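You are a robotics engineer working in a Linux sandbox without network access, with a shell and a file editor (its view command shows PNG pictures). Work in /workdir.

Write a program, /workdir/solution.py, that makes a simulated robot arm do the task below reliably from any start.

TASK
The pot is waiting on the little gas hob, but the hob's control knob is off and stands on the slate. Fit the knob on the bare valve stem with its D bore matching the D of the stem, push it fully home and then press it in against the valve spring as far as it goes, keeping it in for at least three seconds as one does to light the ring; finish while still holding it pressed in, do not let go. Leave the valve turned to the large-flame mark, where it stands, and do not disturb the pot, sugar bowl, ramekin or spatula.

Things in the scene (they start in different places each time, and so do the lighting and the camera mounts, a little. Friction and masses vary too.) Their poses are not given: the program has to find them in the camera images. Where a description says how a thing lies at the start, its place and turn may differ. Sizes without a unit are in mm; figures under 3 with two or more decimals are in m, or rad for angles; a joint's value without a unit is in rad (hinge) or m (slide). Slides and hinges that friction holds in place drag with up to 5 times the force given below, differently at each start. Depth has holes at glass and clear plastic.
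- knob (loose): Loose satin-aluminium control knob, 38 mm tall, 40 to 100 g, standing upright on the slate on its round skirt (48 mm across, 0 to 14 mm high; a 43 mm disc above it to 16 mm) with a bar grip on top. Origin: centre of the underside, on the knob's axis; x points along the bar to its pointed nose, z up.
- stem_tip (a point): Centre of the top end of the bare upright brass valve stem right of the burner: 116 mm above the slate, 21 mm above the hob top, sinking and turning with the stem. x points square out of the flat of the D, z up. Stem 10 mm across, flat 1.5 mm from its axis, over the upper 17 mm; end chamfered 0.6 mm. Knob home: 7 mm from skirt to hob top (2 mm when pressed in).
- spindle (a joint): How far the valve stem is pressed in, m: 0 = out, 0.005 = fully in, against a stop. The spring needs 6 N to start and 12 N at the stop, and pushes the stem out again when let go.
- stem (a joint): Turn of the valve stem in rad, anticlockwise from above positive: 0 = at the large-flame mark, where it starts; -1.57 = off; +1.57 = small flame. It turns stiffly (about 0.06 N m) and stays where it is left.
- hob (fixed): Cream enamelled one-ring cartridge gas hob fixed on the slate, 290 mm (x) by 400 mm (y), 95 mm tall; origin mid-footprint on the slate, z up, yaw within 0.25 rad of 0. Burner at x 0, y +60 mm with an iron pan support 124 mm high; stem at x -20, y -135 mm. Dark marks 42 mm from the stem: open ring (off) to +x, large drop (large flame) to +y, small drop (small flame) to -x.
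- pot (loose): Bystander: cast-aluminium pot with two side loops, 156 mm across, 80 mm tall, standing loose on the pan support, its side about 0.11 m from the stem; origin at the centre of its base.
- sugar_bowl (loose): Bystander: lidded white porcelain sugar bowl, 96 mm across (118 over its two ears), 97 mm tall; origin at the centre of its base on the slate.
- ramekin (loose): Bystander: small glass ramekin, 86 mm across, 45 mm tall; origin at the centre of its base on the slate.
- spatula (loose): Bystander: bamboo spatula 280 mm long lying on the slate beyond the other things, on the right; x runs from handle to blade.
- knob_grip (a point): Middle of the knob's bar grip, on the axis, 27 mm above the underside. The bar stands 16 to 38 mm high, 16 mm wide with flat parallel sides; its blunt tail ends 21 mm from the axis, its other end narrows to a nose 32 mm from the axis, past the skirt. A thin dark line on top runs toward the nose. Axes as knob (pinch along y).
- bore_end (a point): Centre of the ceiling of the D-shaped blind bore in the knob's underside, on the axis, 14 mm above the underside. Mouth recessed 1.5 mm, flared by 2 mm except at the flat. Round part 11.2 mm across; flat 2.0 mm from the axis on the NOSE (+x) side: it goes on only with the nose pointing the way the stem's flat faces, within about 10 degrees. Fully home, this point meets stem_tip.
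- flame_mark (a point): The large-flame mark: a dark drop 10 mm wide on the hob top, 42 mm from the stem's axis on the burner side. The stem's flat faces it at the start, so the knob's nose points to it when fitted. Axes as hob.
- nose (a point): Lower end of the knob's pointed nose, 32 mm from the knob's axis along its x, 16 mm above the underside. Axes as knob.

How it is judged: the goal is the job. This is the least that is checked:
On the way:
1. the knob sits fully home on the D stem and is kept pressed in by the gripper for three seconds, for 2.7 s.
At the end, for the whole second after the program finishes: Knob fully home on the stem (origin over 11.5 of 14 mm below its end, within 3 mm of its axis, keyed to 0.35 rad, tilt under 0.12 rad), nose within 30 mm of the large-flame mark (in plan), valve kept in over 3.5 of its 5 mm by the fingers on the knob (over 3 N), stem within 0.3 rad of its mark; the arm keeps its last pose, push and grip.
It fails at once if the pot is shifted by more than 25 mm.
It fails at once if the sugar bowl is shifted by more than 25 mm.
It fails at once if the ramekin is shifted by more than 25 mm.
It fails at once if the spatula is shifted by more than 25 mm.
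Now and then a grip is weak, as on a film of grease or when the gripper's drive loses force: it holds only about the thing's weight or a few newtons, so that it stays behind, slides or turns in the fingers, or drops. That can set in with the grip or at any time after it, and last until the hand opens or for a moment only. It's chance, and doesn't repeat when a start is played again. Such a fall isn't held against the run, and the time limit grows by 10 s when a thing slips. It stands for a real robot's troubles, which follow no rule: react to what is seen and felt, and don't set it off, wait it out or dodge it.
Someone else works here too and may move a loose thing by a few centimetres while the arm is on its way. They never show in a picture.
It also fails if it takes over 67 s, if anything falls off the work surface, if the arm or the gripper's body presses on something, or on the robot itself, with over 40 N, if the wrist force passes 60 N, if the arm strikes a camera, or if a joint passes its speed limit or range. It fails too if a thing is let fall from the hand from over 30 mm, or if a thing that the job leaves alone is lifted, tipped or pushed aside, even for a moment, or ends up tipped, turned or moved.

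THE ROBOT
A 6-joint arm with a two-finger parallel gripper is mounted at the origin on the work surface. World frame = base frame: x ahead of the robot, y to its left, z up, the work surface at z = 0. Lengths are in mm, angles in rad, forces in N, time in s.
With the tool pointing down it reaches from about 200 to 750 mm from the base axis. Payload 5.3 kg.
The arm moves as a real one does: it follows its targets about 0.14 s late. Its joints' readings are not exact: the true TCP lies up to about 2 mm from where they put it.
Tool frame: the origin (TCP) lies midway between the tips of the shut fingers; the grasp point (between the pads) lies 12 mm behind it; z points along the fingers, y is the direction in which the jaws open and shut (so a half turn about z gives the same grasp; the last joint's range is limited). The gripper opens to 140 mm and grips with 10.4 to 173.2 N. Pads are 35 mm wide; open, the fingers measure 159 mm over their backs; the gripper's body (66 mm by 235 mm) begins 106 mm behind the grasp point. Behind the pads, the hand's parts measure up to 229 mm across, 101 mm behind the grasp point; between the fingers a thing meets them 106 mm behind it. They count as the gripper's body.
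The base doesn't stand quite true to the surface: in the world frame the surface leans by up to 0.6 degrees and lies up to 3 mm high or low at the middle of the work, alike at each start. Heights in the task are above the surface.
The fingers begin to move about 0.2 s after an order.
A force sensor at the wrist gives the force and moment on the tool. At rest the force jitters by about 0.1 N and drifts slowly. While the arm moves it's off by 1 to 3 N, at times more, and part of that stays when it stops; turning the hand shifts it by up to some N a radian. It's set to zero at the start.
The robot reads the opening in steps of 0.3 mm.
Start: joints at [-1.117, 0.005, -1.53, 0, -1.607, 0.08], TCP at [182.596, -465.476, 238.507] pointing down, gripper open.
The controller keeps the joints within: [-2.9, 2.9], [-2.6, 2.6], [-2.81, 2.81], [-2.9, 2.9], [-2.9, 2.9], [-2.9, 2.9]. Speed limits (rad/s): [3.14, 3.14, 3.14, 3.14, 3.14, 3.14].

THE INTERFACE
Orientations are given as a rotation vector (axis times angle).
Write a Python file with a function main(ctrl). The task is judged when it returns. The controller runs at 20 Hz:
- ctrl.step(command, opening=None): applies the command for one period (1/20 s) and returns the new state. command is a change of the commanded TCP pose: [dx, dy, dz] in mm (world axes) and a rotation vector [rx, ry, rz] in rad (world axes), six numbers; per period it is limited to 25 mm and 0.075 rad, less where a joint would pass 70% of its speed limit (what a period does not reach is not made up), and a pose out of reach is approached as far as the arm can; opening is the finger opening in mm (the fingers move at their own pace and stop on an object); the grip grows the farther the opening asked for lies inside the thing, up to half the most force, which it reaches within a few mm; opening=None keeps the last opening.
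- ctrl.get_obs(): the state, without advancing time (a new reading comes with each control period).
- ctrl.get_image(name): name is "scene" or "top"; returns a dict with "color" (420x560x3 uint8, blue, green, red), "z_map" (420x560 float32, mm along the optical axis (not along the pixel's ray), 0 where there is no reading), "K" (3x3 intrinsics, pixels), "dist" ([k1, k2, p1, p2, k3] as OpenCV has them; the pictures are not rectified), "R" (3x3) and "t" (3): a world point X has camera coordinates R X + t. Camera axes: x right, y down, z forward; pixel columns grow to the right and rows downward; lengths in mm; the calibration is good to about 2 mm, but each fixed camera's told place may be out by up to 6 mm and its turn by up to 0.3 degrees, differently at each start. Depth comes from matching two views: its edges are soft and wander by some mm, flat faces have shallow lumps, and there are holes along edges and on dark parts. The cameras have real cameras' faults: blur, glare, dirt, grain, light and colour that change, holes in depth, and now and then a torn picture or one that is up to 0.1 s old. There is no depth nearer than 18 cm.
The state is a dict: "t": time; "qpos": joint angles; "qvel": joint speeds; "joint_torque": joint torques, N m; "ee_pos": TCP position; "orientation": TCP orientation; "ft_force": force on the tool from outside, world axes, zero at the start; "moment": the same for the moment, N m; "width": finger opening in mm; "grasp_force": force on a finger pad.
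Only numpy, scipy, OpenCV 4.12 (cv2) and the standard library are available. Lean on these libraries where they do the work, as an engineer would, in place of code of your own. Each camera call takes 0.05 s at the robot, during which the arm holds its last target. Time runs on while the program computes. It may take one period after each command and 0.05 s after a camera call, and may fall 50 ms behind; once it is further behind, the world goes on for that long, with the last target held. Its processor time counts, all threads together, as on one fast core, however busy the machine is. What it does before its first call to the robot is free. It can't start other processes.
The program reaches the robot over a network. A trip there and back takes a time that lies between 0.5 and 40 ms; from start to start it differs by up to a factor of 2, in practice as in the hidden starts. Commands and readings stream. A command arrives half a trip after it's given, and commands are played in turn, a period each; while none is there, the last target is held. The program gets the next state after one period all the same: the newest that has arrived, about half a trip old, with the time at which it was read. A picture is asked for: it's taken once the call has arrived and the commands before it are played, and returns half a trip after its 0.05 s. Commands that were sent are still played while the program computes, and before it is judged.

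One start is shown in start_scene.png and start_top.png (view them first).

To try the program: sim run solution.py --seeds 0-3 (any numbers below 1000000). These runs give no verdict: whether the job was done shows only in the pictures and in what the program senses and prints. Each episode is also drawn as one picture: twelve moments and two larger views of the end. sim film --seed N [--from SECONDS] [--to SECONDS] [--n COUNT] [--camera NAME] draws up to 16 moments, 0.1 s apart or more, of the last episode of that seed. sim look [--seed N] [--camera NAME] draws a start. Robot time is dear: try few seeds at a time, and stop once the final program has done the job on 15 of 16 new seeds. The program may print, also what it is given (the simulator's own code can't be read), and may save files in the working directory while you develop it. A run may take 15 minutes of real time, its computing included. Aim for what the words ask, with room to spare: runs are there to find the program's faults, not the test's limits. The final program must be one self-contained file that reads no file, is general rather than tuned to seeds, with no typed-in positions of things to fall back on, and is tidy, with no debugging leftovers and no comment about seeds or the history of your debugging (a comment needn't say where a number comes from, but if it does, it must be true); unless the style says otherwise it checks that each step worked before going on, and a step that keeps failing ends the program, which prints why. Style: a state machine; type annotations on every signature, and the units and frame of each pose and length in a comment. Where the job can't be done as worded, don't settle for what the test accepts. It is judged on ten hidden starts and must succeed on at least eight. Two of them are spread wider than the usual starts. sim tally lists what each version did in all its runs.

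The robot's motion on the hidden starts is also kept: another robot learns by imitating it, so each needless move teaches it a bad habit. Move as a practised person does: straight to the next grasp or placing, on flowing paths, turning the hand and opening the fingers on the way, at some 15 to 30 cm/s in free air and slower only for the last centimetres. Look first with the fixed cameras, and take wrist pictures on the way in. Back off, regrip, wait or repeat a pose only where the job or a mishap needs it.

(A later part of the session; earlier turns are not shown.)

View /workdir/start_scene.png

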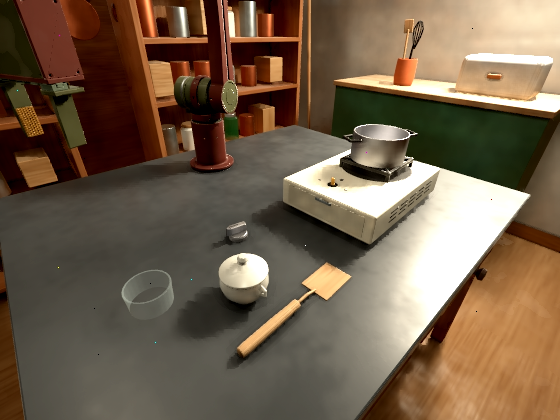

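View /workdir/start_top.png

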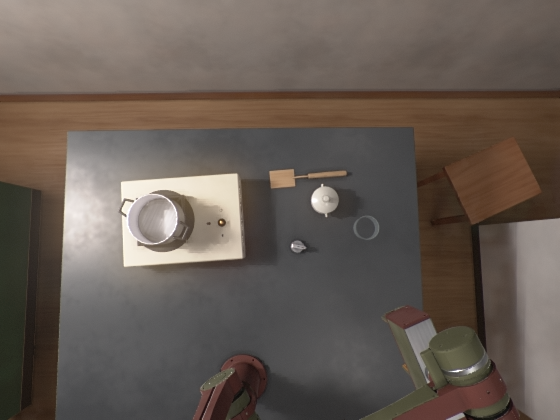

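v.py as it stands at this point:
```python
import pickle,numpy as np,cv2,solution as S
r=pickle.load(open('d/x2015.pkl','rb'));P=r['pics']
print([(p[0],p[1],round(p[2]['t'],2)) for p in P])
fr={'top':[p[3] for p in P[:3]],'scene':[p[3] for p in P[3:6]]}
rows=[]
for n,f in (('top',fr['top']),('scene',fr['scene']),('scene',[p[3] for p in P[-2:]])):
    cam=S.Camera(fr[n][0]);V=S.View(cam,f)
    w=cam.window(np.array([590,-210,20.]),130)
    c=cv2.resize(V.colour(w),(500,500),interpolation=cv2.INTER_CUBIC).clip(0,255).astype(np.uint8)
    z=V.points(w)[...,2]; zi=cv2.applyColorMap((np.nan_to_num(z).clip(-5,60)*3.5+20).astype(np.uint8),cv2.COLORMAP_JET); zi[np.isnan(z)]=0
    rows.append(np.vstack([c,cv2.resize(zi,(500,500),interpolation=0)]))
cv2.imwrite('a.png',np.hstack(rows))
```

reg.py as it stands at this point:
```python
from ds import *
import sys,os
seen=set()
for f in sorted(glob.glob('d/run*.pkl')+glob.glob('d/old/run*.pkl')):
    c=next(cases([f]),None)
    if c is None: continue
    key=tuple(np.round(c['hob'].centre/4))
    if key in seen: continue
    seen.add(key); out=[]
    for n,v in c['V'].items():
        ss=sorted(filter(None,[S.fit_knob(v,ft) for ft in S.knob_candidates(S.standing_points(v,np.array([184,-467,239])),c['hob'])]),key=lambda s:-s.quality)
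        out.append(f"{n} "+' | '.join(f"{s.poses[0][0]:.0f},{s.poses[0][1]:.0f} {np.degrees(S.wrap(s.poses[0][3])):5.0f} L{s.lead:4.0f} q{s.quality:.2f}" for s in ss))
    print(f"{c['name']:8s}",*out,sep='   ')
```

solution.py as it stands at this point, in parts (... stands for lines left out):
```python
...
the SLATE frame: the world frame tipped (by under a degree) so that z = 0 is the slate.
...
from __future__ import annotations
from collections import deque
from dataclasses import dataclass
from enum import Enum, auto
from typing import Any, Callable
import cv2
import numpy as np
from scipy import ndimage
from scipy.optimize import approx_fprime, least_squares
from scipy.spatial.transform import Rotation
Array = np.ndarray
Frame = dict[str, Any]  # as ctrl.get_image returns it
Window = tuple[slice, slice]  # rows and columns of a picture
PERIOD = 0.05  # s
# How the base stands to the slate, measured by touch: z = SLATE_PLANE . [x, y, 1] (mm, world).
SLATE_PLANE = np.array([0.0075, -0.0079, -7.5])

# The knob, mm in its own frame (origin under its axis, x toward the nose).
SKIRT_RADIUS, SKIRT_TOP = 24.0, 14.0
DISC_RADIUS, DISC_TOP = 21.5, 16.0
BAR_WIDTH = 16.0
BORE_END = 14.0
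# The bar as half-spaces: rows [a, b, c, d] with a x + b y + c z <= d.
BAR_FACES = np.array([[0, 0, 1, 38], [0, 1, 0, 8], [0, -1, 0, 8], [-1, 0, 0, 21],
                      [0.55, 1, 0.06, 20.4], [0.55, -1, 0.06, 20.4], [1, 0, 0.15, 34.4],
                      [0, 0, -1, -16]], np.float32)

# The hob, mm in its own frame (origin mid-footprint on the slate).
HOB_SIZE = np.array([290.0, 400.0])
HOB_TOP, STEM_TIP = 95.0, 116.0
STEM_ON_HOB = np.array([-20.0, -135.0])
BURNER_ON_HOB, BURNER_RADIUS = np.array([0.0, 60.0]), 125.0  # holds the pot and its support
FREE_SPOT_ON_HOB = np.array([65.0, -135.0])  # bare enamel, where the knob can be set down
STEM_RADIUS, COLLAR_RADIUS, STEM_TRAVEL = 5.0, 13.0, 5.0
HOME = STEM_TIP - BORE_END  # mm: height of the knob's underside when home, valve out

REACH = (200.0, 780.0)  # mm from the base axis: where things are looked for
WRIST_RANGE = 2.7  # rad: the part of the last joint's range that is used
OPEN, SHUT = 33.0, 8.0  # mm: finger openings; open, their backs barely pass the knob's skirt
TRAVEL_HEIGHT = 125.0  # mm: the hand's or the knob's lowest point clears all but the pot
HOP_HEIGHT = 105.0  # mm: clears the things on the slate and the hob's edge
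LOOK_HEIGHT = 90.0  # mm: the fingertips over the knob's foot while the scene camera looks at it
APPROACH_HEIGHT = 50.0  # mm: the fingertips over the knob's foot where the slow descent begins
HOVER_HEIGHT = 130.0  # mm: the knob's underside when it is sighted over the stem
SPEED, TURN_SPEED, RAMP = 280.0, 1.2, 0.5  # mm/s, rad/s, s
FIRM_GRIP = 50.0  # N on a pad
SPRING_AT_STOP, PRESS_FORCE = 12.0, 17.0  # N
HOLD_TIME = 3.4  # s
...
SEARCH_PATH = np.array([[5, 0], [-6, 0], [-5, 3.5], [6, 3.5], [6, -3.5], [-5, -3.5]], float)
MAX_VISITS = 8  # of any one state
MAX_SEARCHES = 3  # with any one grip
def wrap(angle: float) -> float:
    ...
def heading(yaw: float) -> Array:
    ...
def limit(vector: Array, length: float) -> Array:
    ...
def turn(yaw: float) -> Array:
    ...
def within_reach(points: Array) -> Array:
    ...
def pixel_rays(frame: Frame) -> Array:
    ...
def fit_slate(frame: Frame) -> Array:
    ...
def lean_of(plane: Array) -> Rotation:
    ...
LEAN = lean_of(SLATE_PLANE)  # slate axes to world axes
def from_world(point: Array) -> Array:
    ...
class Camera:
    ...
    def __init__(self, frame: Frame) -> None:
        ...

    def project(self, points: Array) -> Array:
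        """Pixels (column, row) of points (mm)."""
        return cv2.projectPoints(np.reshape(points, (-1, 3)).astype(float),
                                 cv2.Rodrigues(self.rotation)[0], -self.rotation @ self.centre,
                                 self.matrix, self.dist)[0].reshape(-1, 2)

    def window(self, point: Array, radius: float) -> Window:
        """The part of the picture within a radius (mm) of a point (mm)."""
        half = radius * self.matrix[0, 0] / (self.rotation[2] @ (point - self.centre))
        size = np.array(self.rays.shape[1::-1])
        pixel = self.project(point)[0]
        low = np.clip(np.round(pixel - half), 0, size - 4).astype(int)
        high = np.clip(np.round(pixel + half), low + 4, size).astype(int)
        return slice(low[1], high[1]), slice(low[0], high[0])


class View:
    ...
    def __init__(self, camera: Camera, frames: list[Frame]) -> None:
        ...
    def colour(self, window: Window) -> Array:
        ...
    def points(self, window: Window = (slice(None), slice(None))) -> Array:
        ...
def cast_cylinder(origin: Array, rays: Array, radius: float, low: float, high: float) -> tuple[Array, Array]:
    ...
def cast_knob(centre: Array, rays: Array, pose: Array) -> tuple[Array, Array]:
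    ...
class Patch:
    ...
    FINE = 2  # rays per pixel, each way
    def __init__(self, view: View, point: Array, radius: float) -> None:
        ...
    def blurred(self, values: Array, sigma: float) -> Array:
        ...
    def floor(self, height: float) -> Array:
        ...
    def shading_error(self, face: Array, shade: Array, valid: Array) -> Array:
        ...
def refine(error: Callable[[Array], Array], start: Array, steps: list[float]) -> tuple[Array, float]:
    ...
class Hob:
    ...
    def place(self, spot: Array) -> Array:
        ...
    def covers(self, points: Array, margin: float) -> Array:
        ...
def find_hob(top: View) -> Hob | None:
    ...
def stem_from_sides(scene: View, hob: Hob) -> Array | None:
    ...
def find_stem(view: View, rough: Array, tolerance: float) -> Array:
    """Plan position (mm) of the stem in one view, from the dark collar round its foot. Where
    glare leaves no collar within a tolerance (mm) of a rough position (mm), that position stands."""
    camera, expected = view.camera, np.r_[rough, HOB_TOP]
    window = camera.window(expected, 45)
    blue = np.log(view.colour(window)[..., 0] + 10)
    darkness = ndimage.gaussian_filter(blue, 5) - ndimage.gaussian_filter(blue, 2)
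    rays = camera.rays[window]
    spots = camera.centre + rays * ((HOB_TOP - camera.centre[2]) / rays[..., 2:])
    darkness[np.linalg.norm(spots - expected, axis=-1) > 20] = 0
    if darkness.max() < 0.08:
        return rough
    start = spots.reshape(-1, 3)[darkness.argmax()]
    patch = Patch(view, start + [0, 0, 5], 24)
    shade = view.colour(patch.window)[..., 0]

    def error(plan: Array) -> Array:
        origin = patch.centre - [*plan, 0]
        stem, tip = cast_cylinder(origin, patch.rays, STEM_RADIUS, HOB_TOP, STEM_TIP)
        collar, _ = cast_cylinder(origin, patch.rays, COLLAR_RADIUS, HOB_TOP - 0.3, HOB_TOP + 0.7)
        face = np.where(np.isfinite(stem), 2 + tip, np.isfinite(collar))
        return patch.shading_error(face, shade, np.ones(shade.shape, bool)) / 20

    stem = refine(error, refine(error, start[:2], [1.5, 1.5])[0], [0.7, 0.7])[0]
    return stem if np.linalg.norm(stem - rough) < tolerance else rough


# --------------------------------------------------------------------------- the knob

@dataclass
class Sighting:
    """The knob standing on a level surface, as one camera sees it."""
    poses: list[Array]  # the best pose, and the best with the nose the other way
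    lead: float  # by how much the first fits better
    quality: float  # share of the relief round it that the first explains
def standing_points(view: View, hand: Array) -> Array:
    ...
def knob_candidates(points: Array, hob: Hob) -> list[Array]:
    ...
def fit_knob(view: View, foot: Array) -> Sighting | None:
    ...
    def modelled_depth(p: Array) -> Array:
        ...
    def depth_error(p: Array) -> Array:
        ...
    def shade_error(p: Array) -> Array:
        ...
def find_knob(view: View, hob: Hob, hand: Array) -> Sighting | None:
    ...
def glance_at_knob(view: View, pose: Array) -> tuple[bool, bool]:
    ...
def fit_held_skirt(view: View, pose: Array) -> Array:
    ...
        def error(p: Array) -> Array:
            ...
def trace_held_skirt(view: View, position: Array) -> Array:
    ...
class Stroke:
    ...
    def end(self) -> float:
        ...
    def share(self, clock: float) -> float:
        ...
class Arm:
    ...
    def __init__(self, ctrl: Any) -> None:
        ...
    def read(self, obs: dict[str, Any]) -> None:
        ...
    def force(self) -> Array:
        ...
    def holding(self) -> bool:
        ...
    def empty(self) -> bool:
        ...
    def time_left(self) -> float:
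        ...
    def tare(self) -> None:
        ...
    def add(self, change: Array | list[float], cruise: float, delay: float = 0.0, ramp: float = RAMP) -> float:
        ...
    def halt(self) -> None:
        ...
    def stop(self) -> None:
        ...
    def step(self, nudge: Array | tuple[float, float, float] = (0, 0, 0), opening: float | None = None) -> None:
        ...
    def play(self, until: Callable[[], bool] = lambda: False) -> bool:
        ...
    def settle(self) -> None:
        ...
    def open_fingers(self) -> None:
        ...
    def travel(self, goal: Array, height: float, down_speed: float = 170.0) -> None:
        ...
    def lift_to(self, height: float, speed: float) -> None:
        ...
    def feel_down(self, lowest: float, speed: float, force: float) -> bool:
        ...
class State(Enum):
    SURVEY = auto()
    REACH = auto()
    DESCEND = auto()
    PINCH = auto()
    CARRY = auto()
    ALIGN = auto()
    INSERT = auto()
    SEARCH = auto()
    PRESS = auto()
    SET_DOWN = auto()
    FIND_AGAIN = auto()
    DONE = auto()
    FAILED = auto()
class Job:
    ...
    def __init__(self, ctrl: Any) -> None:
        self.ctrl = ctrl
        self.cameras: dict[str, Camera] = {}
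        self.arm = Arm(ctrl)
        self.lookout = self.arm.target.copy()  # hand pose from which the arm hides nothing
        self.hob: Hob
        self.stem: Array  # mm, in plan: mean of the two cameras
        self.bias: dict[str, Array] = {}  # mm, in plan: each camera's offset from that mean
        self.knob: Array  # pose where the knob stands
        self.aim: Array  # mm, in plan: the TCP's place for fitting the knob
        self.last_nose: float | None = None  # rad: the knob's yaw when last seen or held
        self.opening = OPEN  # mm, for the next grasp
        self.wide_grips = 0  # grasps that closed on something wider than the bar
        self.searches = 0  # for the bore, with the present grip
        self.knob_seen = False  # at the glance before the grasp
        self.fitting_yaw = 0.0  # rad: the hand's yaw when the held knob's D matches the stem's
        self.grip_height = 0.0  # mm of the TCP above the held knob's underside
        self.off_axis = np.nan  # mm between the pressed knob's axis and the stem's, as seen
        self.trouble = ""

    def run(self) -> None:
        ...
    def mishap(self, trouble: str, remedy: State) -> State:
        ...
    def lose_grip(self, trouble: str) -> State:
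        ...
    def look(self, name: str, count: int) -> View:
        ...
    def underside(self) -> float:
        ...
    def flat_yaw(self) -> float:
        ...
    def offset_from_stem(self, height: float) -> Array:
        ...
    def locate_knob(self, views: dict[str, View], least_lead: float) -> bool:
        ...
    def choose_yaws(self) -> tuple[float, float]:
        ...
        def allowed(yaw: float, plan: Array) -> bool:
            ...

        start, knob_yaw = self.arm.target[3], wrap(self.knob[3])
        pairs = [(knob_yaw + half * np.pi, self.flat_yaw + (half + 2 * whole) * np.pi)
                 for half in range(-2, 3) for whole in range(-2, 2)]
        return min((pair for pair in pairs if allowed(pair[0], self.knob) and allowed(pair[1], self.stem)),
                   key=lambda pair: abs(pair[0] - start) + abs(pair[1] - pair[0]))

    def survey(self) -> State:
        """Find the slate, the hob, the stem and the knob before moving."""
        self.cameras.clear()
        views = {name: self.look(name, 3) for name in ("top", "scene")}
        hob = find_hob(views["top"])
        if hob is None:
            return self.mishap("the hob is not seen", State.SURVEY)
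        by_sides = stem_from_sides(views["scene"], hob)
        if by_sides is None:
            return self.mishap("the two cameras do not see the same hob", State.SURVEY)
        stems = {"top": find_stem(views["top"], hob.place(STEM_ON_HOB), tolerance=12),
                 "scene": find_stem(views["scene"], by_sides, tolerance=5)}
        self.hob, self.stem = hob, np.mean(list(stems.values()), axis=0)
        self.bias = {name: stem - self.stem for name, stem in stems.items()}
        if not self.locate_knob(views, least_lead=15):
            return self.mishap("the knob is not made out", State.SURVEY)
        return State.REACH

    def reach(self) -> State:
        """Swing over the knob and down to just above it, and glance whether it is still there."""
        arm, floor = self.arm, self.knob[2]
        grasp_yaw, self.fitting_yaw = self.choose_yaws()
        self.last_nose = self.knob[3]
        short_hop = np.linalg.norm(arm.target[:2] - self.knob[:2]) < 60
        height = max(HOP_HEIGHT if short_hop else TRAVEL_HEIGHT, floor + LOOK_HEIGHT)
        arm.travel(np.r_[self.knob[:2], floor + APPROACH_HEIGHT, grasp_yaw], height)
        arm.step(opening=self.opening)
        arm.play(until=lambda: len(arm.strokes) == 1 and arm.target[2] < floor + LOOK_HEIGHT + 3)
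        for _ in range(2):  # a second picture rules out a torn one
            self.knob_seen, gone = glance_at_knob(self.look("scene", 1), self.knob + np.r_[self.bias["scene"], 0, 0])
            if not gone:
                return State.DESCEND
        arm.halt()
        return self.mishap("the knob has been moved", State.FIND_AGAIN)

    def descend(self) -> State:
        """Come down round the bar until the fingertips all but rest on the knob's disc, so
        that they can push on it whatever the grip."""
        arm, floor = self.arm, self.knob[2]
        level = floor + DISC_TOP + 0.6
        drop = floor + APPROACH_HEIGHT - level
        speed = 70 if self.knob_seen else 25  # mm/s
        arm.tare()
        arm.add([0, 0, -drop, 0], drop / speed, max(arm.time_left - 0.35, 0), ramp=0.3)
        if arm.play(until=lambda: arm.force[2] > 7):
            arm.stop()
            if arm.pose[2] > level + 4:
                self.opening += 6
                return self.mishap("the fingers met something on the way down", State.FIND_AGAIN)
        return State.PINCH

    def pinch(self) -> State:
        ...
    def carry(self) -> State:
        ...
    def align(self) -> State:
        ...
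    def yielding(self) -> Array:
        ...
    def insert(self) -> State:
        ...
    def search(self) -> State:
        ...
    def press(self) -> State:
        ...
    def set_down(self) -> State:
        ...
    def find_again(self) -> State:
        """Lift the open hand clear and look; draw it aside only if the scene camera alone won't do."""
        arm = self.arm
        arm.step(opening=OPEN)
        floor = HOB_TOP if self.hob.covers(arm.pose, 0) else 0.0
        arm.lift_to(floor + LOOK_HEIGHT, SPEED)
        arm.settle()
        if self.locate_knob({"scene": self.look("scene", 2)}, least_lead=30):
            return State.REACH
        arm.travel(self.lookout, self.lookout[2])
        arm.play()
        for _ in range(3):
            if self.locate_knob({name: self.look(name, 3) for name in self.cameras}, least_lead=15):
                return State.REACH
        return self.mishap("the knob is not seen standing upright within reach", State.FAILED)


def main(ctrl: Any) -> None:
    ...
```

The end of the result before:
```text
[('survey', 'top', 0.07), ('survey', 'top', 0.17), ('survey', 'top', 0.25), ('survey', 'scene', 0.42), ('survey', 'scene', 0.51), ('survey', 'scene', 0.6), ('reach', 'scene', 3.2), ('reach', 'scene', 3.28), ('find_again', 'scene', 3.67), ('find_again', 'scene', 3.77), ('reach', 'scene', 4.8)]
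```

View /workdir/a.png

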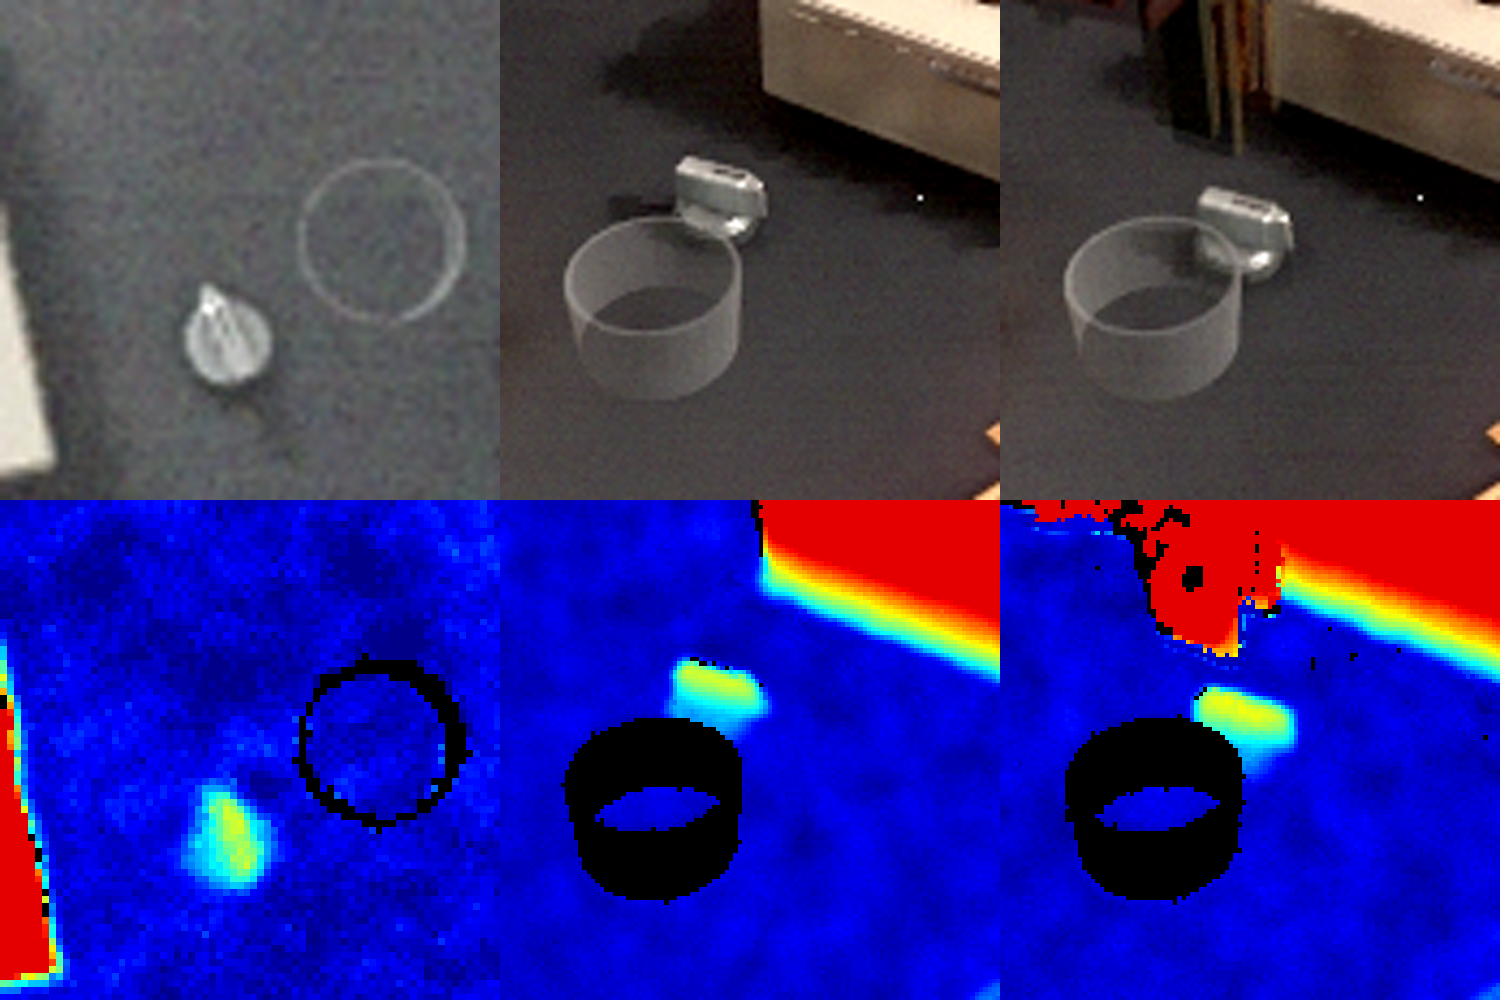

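```bash
cd /workdir && cat > v.py <<'E'
import pickle,numpy as np,cv2,solution as S,time
from scipy import ndimage
np.set_printoptions(precision=1,suppress=True,linewidth=200)
r=pickle.load(open('d/x2015.pkl','rb'));P=r['pics']
fr={'top':[p[3] for p in P[:3]],'scene':[p[3] for p in P[3:6]]}
cam={n:S.Camera(fr[n][0]) for n in fr};V={n:S.View(cam[n],fr[n]) for n in fr}
hob=S.find_hob(V['top'])
def wall(c,rays,p,R=43,H=45):
    o=c-[*p,0]
    a=np.linalg.norm((o[:,None]+rays*((H-o[2])/rays[2]))[:2],axis=0)
    b=np.linalg.norm((o[:,None]+rays*((5-o[2])/rays[2]))[:2],axis=0)
    d,_=S.cast_cylinder(o,rays,R,0,H)
    return np.isfinite(d)&~((a<R-3)&(b<R-3))
for n in V:
    pa=S.Patch(V[n],np.array([620,-260,20.]),90); h=(pa.depth==0)
    G=[(x,y) for x in range(570,680,3) for y in range(-310,-210,3)]
    e=lambda p:(pa.blurred(wall(pa.centre,pa.rays,p),1)-h).ravel()
    p=min(G,key=lambda p:np.abs(e(p)).sum()); p,c=S.refine(e,np.array(p,float),[1.,1.])
    print(n,'ramekin',p,c,'knob',S.find_knob(V[n],hob,np.array([182,-465,238.,0])).poses[0],cam[n].centre)
k=S.find_knob(S.View(cam['scene'],[p[3] for p in P[8:10]]),hob,S.from_world(P[8][2]['ee_pos'])); print(k)
for s,t,z,o in r['log'][-32:]: print(s,round(o['t'],2),t,S.from_world(o['ee_pos']),o['ft_force'],round(o['width'],1))
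E
python3 v.py
```

```text
top ramekin [ 593.9 -275.9] 21.678380012512207 knob [ 543.  -198.5    0.     6.7] [ 459.  -127.8 1259.6]
scene ramekin [ 589.9 -272.2] 56.40732288360596 knob [ 542.8 -196.8    0.     0.4] [ 984.9 -524.8  454.7]
Sighting(poses=[array([ 571.8, -203.6,    0. ,    6.7]), array([ 576.4, -201.7,    0. ,    3.5])], lead=80.95391510042168, quality=0.9815641641616821)
find_again 3.38 [ 542.9 -197.6   83.3   -2.7] [ 543.2 -198.2   86.3] [ 0.1  0.1 -0.6] 32.9
find_again 3.43 [ 542.9 -197.6   83.3   -2.7] [ 543.2 -198.2   85.5] [ 0.  -0.1 -0.3] 32.9
find_again 3.48 [ 542.9 -197.6   83.3   -2.7] [ 543.3 -198.2   85.1] [0.  0.1 0.1] 32.9
find_again 3.53 [ 542.9 -197.6   83.3   -2.7] [ 543.3 -198.1   84.7] [ 0.1  0.1 -0.1] 32.9
find_again 3.58 [ 542.9 -197.6   83.3   -2.7] [ 543.3 -198.1   84.5] [-0.1  0.2 -0. ] 32.9
reach 3.9 [ 542.9 -197.6   83.5   -2.7] [ 543.  -197.9   83.9] [-0.   0.1  0.2] 32.9
reach 3.95 [ 542.9 -197.6   84.8   -2.7] [ 543.  -197.9   83.8] [-0.   0.1  0.2] 32.9
reach 4.0 [ 542.9 -197.6   87.5   -2.7] [ 543.  -197.9   83.8] [0.1 0.1 0.1] 32.9
reach 4.05 [ 542.9 -197.6   91.1   -2.7] [ 543.  -197.9   83.8] [0.2 0.2 0.2] 32.9
reach 4.1 [ 543.  -197.7   95.1   -2.7] [ 543.  -197.9   83.8] [0.2 0.2 0.2] 32.9
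reach 4.15 [ 543.5 -197.8   98.9   -2.7] [ 543.  -197.9   83.8] [ 1.9 -0.5 -0.4] 32.9
reach 4.2 [ 545.1 -198.2  102.2   -2.7] [ 541.8 -197.5   84.8] [ 0.1  0.3 -1.2] 32.9
reach 4.25 [ 548.  -198.9  104.3   -2.7] [ 541.1 -197.3   87.2] [-0.9  0.1 -1.1] 32.9
reach 4.3 [ 551.8 -199.9  104.7   -2.7] [ 541.5 -197.4   90.7] [-1.1  0.8 -1.3] 32.9
reach 4.35 [ 556.1 -201.   103.9   -2.7] [ 543.4 -198.    95.3] [-1.4 -0.2 -1.1] 32.9
reach 4.4 [ 560.5 -202.1  102.2   -2.7] [ 546.8 -198.9  100.5] [-1.   0.1  1.6] 32.9
reach 4.45 [ 564.8 -203.2   99.3   -2.7] [ 551.1 -200.   104.1] [0.2 0.7 2.2] 32.9
reach 4.5 [ 568.5 -204.2   95.1   -2.7] [ 555.4 -201.1  105.5] [-0.2  0.4  1.6] 32.9
reach 4.55 [ 571.3 -204.9   89.7   -2.7] [ 559.6 -202.2  104.8] [ 0.6 -0.3  1.8] 32.9
reach 4.6 [ 572.8 -205.3   83.2   -2.7] [ 562.8 -203.   102.5] [ 1.1 -0.3  1.8] 32.9
reach 4.65 [ 573.3 -205.4   76.2   -2.7] [ 564.5 -203.4   98.6] [-0.4  0.2  1.3] 32.9
reach 4.7 [ 573.3 -205.4   69.3   -2.7] [ 566.5 -203.8   93.4] [-0.1  0.3  0.9] 32.9
descend 4.85 [ 573.3 -205.4   63.1   -2.7] [ 574.8 -206.1   78.2] [ 0.9 -0.5 -0.9] 32.9
descend 4.9 [ 573.3 -205.4   57.6   -2.7] [ 575.1 -206.1   75. ] [-0.3 -0.3  0.4] 32.9
descend 4.95 [ 573.3 -205.4   52.6   -2.7] [ 575.2 -206.1   71.8] [0.  0.4 1.5] 32.9
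descend 5.0 [ 573.3 -205.4   48.    -2.7] [ 575.2 -206.1   67.5] [-0.7  0.4  1.1] 32.9
descend 5.05 [ 573.3 -205.4   43.7   -2.7] [ 574.9 -206.    62.3] [0.5 0.5 0.3] 32.9
descend 5.1 [ 573.3 -205.4   39.8   -2.7] [ 574.5 -205.8   57.1] [0.3 0.2 0.1] 32.9
descend 5.15 [ 573.3 -205.4   36.2   -2.7] [ 574.1 -205.7   52. ] [-0.1  0.3 -0.7] 32.9
descend 5.2 [ 573.3 -205.4   32.7   -2.7] [ 573.9 -205.6   47.2] [0.4 0.2 0. ] 32.9
descend 5.25 [ 573.3 -205.4   29.2   -2.7] [ 573.8 -205.5   43.6] [-7.1  7.8 39.6] 32.9
descend 5.3 [ 573.3 -205.4   43.6   -2.7] [ 575.2 -206.5   43.1] [-6.9  7.4 50.7] 32.9
```

```bash
cd /workdir && cp solution.py v16.py && python3 - <<'E'
s=open('solution.py').read()
def rep(a,b):
    global s
    assert s.count(a)==1,a
    s=s.replace(a,b)
rep("BAR_WIDTH = 16.0\n","BAR_WIDTH, BAR_TOP = 16.0, 38.0\n")
rep("np.array([[0, 0, 1, 38],","np.array([[0, 0, 1, BAR_TOP],")
rep("""
REACH = (200.0""","""
RAMEKIN_RADIUS, RAMEKIN_TOP = 43.0, 45.0  # mm
PAD_WIDTH, FINGER_THICKNESS = 35.0, 9.5  # mm

REACH = (200.0""")
rep('''# --------------------------------------------------------------------------- the knob
''','''# --------------------------------------------------------------------------- the bystanders

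def ramekin_rim(top: View) -> Array:
    """Points (mm) round the glass ramekin's rim, from the ring of holes that it leaves in the
    depth; no points if there is no such ring."""
    camera = top.camera
    radius = (RAMEKIN_RADIUS - 1.5) * camera.matrix[0, 0] / (camera.centre[2] - RAMEKIN_TOP / 2)  # pixels
    half = int(radius) + 5
    ring = np.exp(-(np.hypot(*np.mgrid[-half:half + 1, -half:half + 1]) - radius) ** 2 / 2).astype(np.float32)
    holes = np.pad((top.depth == 0).astype(np.float32), half)
    likeness = cv2.matchTemplate(holes, ring, cv2.TM_CCOEFF_NORMED)
    spots = camera.spots(RAMEKIN_TOP / 2)
    likeness[~within_reach(spots)] = 0
    if likeness.max() < 0.45:
        return np.empty((0, 3))
    rim = spots.reshape(-1, 3)[likeness.argmax(), :2] + RAMEKIN_RADIUS * heading(np.arange(0, 2 * np.pi, 0.1)).T
    return np.insert(rim, 2, RAMEKIN_TOP, axis=1)


def find_neighbours(top: View) -> Array:
    """Points (mm) of the things on the slate that stand higher than the knob."""
    points = top.points()
    return np.r_[points[(points[..., 2] > BAR_TOP + 14) & (points[..., 2] < HOB_TOP + 15)], ramekin_rim(top)]


# --------------------------------------------------------------------------- the knob
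''')
rep('''    def window(self, point: Array, radius: float) -> Window:''','''    def spots(self, height: float, window: Window = (slice(None), slice(None))) -> Array:
        """Where the ray of each pixel of a window meets a level plane at a height (mm)."""
        rays = self.rays[window]
        return self.centre + rays * ((height - self.centre[2]) / rays[..., 2:])

    def window(self, point: Array, radius: float) -> Window:''')
rep('''    rays = camera.rays[window]
    spots = camera.centre + rays * ((HOB_TOP - camera.centre[2]) / rays[..., 2:])
''','''    spots = camera.spots(HOB_TOP, window)
''')
rep('''        self.knob: Array  # pose where''','''        self.neighbours: Array  # mm: points of the things that the fingers could brush
        self.knob: Array  # pose where''')
rep('''        self.knob_seen = False  # at the glance before the grasp
''','''        self.sure_descent = False  # the knob was seen at the last glance, and no neighbour is close
''')
rep('''    def survey(self) -> State:
        """Find the slate, the hob, the stem and the knob before moving."""''','''    def crowding(self) -> Array:
        """How far (mm) the fingers on the knob's left and right would have to give way to pass
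        the neighbours with 8 mm to spare."""
        local = (self.neighbours - self.knob[:3]) @ turn(self.knob[3])  # mm, knob frame
        beside = local[(np.abs(local[:, 0]) < PAD_WIDTH / 2 + 4) & (local[:, 2] > BAR_TOP), 1]
        room = self.opening / 2 + FINGER_THICKNESS + 8
        return room - np.array([np.min(y[y > SKIRT_RADIUS / 2], initial=room) for y in (beside, -beside)])

    def survey(self) -> State:
        """Find the slate, the hob, the stem, the knob and its neighbours before moving."""''')
rep('''        if not self.locate_knob(views, least_lead=15):
            return self.mishap("the knob is not made out"''','''        self.neighbours = find_neighbours(views["top"]) - [*self.bias["top"], 0]
        if not self.locate_knob(views, least_lead=15):
            return self.mishap("the knob is not made out"''')
rep('''        arm.travel(np.r_[self.knob[:2], floor + APPROACH_HEIGHT, grasp_yaw], height)
''','''        # Beside a close neighbour the hand keeps to the far side, leaving the near finger 4 mm to the bar.
        left, right = np.minimum(self.crowding(), (self.opening - BAR_WIDTH) / 2 - 4)
        place = self.knob[:2] + (right - left) * heading(self.knob[3] + np.pi / 2)
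        arm.travel(np.r_[place, floor + APPROACH_HEIGHT, grasp_yaw], height)
''')
rep('''            self.knob_seen, gone = glance_at_knob(self.look("scene", 1), self.knob + np.r_[self.bias["scene"], 0, 0])
            if not gone:
''','''            seen, gone = glance_at_knob(self.look("scene", 1), self.knob + np.r_[self.bias["scene"], 0, 0])
            if not gone:
                self.sure_descent = seen and max(left, right) < 2
''')
rep("speed = 70 if self.knob_seen else 25","speed = 70 if self.sure_descent else 25")
rep('''                self.opening += 6
''','''                on_bar = arm.pose[2] < floor + BAR_TOP + 3  # higher up, it was a neighbour
                self.opening = self.opening + 6 if on_bar else max(self.opening - 4, BAR_WIDTH + 9)
''')
rep('''        arm.step(opening=OPEN)
        floor = HOB_TOP if''','''        arm.step(opening=min(self.opening, OPEN))
        floor = HOB_TOP if''')
open('solution.py','w').write(s)
E
cat > v.py <<'E'
import pickle,glob,numpy as np,cv2,solution as S,time
np.set_printoptions(precision=1,suppress=True,linewidth=200)
ims=[];seen=[]
for f in ['d/x2015.pkl']+sorted(glob.glob('d/old/run*.pkl')):
    P=pickle.load(open(f,'rb'))['pics']
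    if [p[1] for p in P[:6]]!=['top']*3+['scene']*3: continue
    fr=[p[3] for p in P[:3]];cam=S.Camera(fr[0]);V=S.View(cam,fr);hob=S.find_hob(V)
    if any(np.linalg.norm(hob.centre-h)<1.5 for h in seen): continue
    seen.append(hob.centre)
    t=time.process_time();N=S.find_neighbours(V);t=time.process_time()-t
    rim=S.ramekin_rim(V); k=S.find_knob(V,hob,np.array([182,-465,238.,0]))
    j=S.Job.__new__(S.Job);j.neighbours=N;j.opening=33;j.knob=k.poses[0]
    print(f,len(rim) and rim.mean(0),j.knob,j.crowding(),'nearest',np.linalg.norm(N[:,:2]-j.knob[:2],axis=1).min().round(),round(t,3))
    if 'x2015' in f: j.knob=np.array([573.3,-205.4,0,.44]); print(j.crowding())
    c=rim.mean(0) if len(rim) else j.knob[:3]
    w=cam.window(c,70);im=cv2.resize(V.colour(w),None,fx=5,fy=5,interpolation=cv2.INTER_CUBIC).clip(0,255).astype(np.uint8)
    if len(rim):
        for p in cam.project(rim)[::3]: cv2.circle(im,tuple(np.round((p-[w[1].start,w[0].start]+.5)*5-.5).astype(int)),1,(0,0,255),-1)
    ims.append(cv2.resize(im,(200,200)))
while len(ims)%8: ims.append(ims[0]*0)
cv2.imwrite('a.png',np.vstack([np.hstack(ims[i:i+8]) for i in range(0,len(ims),8)]))
E
python3 v.py
```

View /workdir/a.png

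```text
d/x2015.pkl [ 592.7 -276.1   45. ] [ 543.  -198.5    0.     6.7] [0. 0.] nearest 49.0 0.015
[0.  4.8]
d/old/run0.pkl [ 430.4 -223.    45. ] [ 505.7 -326.6    0.     2.9] [0. 0.] nearest 83.0 0.011
d/old/run1.pkl [ 606.  -281.8   45. ] [ 539.6 -361.6    0.     5.9] [0. 0.] nearest 61.0 0.011
d/old/run11376.pkl [ 442.4 -280.1   45. ] [ 566.7 -274.2    0.     8.4] [0. 0.] nearest 82.0 0.01
d/old/run12444.pkl [ 577.8 -246.1   45. ] [ 436.2 -289.8    0.     4.2] [0. 0.] nearest 57.0 0.011
d/old/run16260.pkl [ 559.3 -213.2   45. ] [ 480.5 -402.4    0.     7.5] [0. 0.] nearest 120.0 0.014
d/old/run18348.pkl [ 605.2 -260.4   45. ] [ 540.4 -353.5    0.     0.4] [0. 0.] nearest 70.0 0.012
d/old/run2.pkl [ 455.5 -277.    45. ] [ 669.7 -242.2    0.     8.2] [0. 0.] nearest 174.0 0.01
d/old/run21239.pkl [ 433.9 -220.8   45. ] [ 570.5 -321.2    0.     4. ] [0. 0.] nearest 114.0 0.01
d/old/run30181.pkl [ 598.3 -256.6   45. ] [ 443.  -243.9    0.     1.6] [0. 0.] nearest 113.0 0.016
d/old/run31438.pkl [ 597.8 -211.    45. ] [ 400.5 -478.4    0.     0.4] [0. 0.] nearest 146.0 0.011
d/old/run34544.pkl [ 596.4 -269.    45. ] [ 499.  -228.8    0.     4.6] [0. 0.] nearest 62.0 0.01
d/old/run35533.pkl [ 461.5 -448.9   45. ] [ 493.3 -359.8    0.     6.3] [0. 0.] nearest 52.0 0.01
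d/old/run36501.pkl [ 475.4 -190.2   45. ] [ 371.5 -357.2    0.     7.9] [0. 0.] nearest 154.0 0.01
d/old/run37166.pkl [ 456.9 -425.5   45. ] [ 441.  -239.7    0.    -0.5] [0. 0.] nearest 132.0 0.01
d/old/run38039.pkl [ 469.5 -229.4   45. ] [ 397.6 -348.3    0.     0. ] [0. 0.] nearest 96.0 0.011
d/old/run39154.pkl [ 471.7 -216.    45. ] [ 510.4 -311.8    0.    -0. ] [0. 0.] nearest 60.0 0.01
d/old/run39281.pkl [ 428.7 -236.8   45. ] [ 481.9 -403.8    0.     8.4] [0. 0.] nearest 132.0 0.011
d/old/run42306.pkl [ 608.4 -227.    45. ] [ 551.6 -325.9    0.     0.8] [0. 0.] nearest 65.0 0.01
d/old/run44387.pkl [ 520.8 -418.    45. ] [ 436.7 -327.6    0.     3.4] [0. 0.] nearest 80.0 0.011
d/old/run47327.pkl [ 463.9 -243.3   45. ] [ 601.8 -159.9    0.     4.7] [0. 0.] nearest 101.0 0.01
d/old/run49714.pkl [ 386.2 -222.3   45. ] [ 486.6 -408.1    0.    -0.1] [0. 0.] nearest 119.0 0.01
d/old/run52558.pkl [ 492.7 -430.7   45. ] [ 593.2 -207.4    0.     2.8] [0. 0.] nearest 107.0 0.011
d/old/run53604.pkl [ 603.1 -238.4   45. ] [ 528.4 -329.3    0.     2.8] [0. 0.] nearest 75.0 0.011
d/old/run54270.pkl [ 584.8 -218.4   45. ] [ 358.2 -360.3    0.     4. ] [0. 0.] nearest 116.0 0.011
d/old/run55609.pkl [ 604.2 -235.5   45. ] [ 458.5 -417.6    0.     7.8] [0. 0.] nearest 160.0 0.011
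d/old/run60434.pkl [ 614.9 -227.1   45. ] [ 522.3 -276.8    0.     5. ] [0. 0.] nearest 62.0 0.011
d/old/run61627.pkl [ 499.3 -445.8   45. ] [ 413.1 -213.3    0.     5.6] [0. 0.] nearest 134.0 0.011
d/old/run63070.pkl [ 647.8 -246.4   45. ] [ 419.1 -405.8    0.     6.7] [0. 0.] nearest 128.0 0.011
d/old/run91012.pkl [ 453.5 -381.4   45. ] [ 549.  -167.     0.     3.4] [0. 0.] nearest 62.0 0.012
d/old/run91220.pkl [ 445.7 -424.5   45. ] [ 485.1 -277.2    0.     7.3] [0. 0.] nearest 53.0 0.011
```

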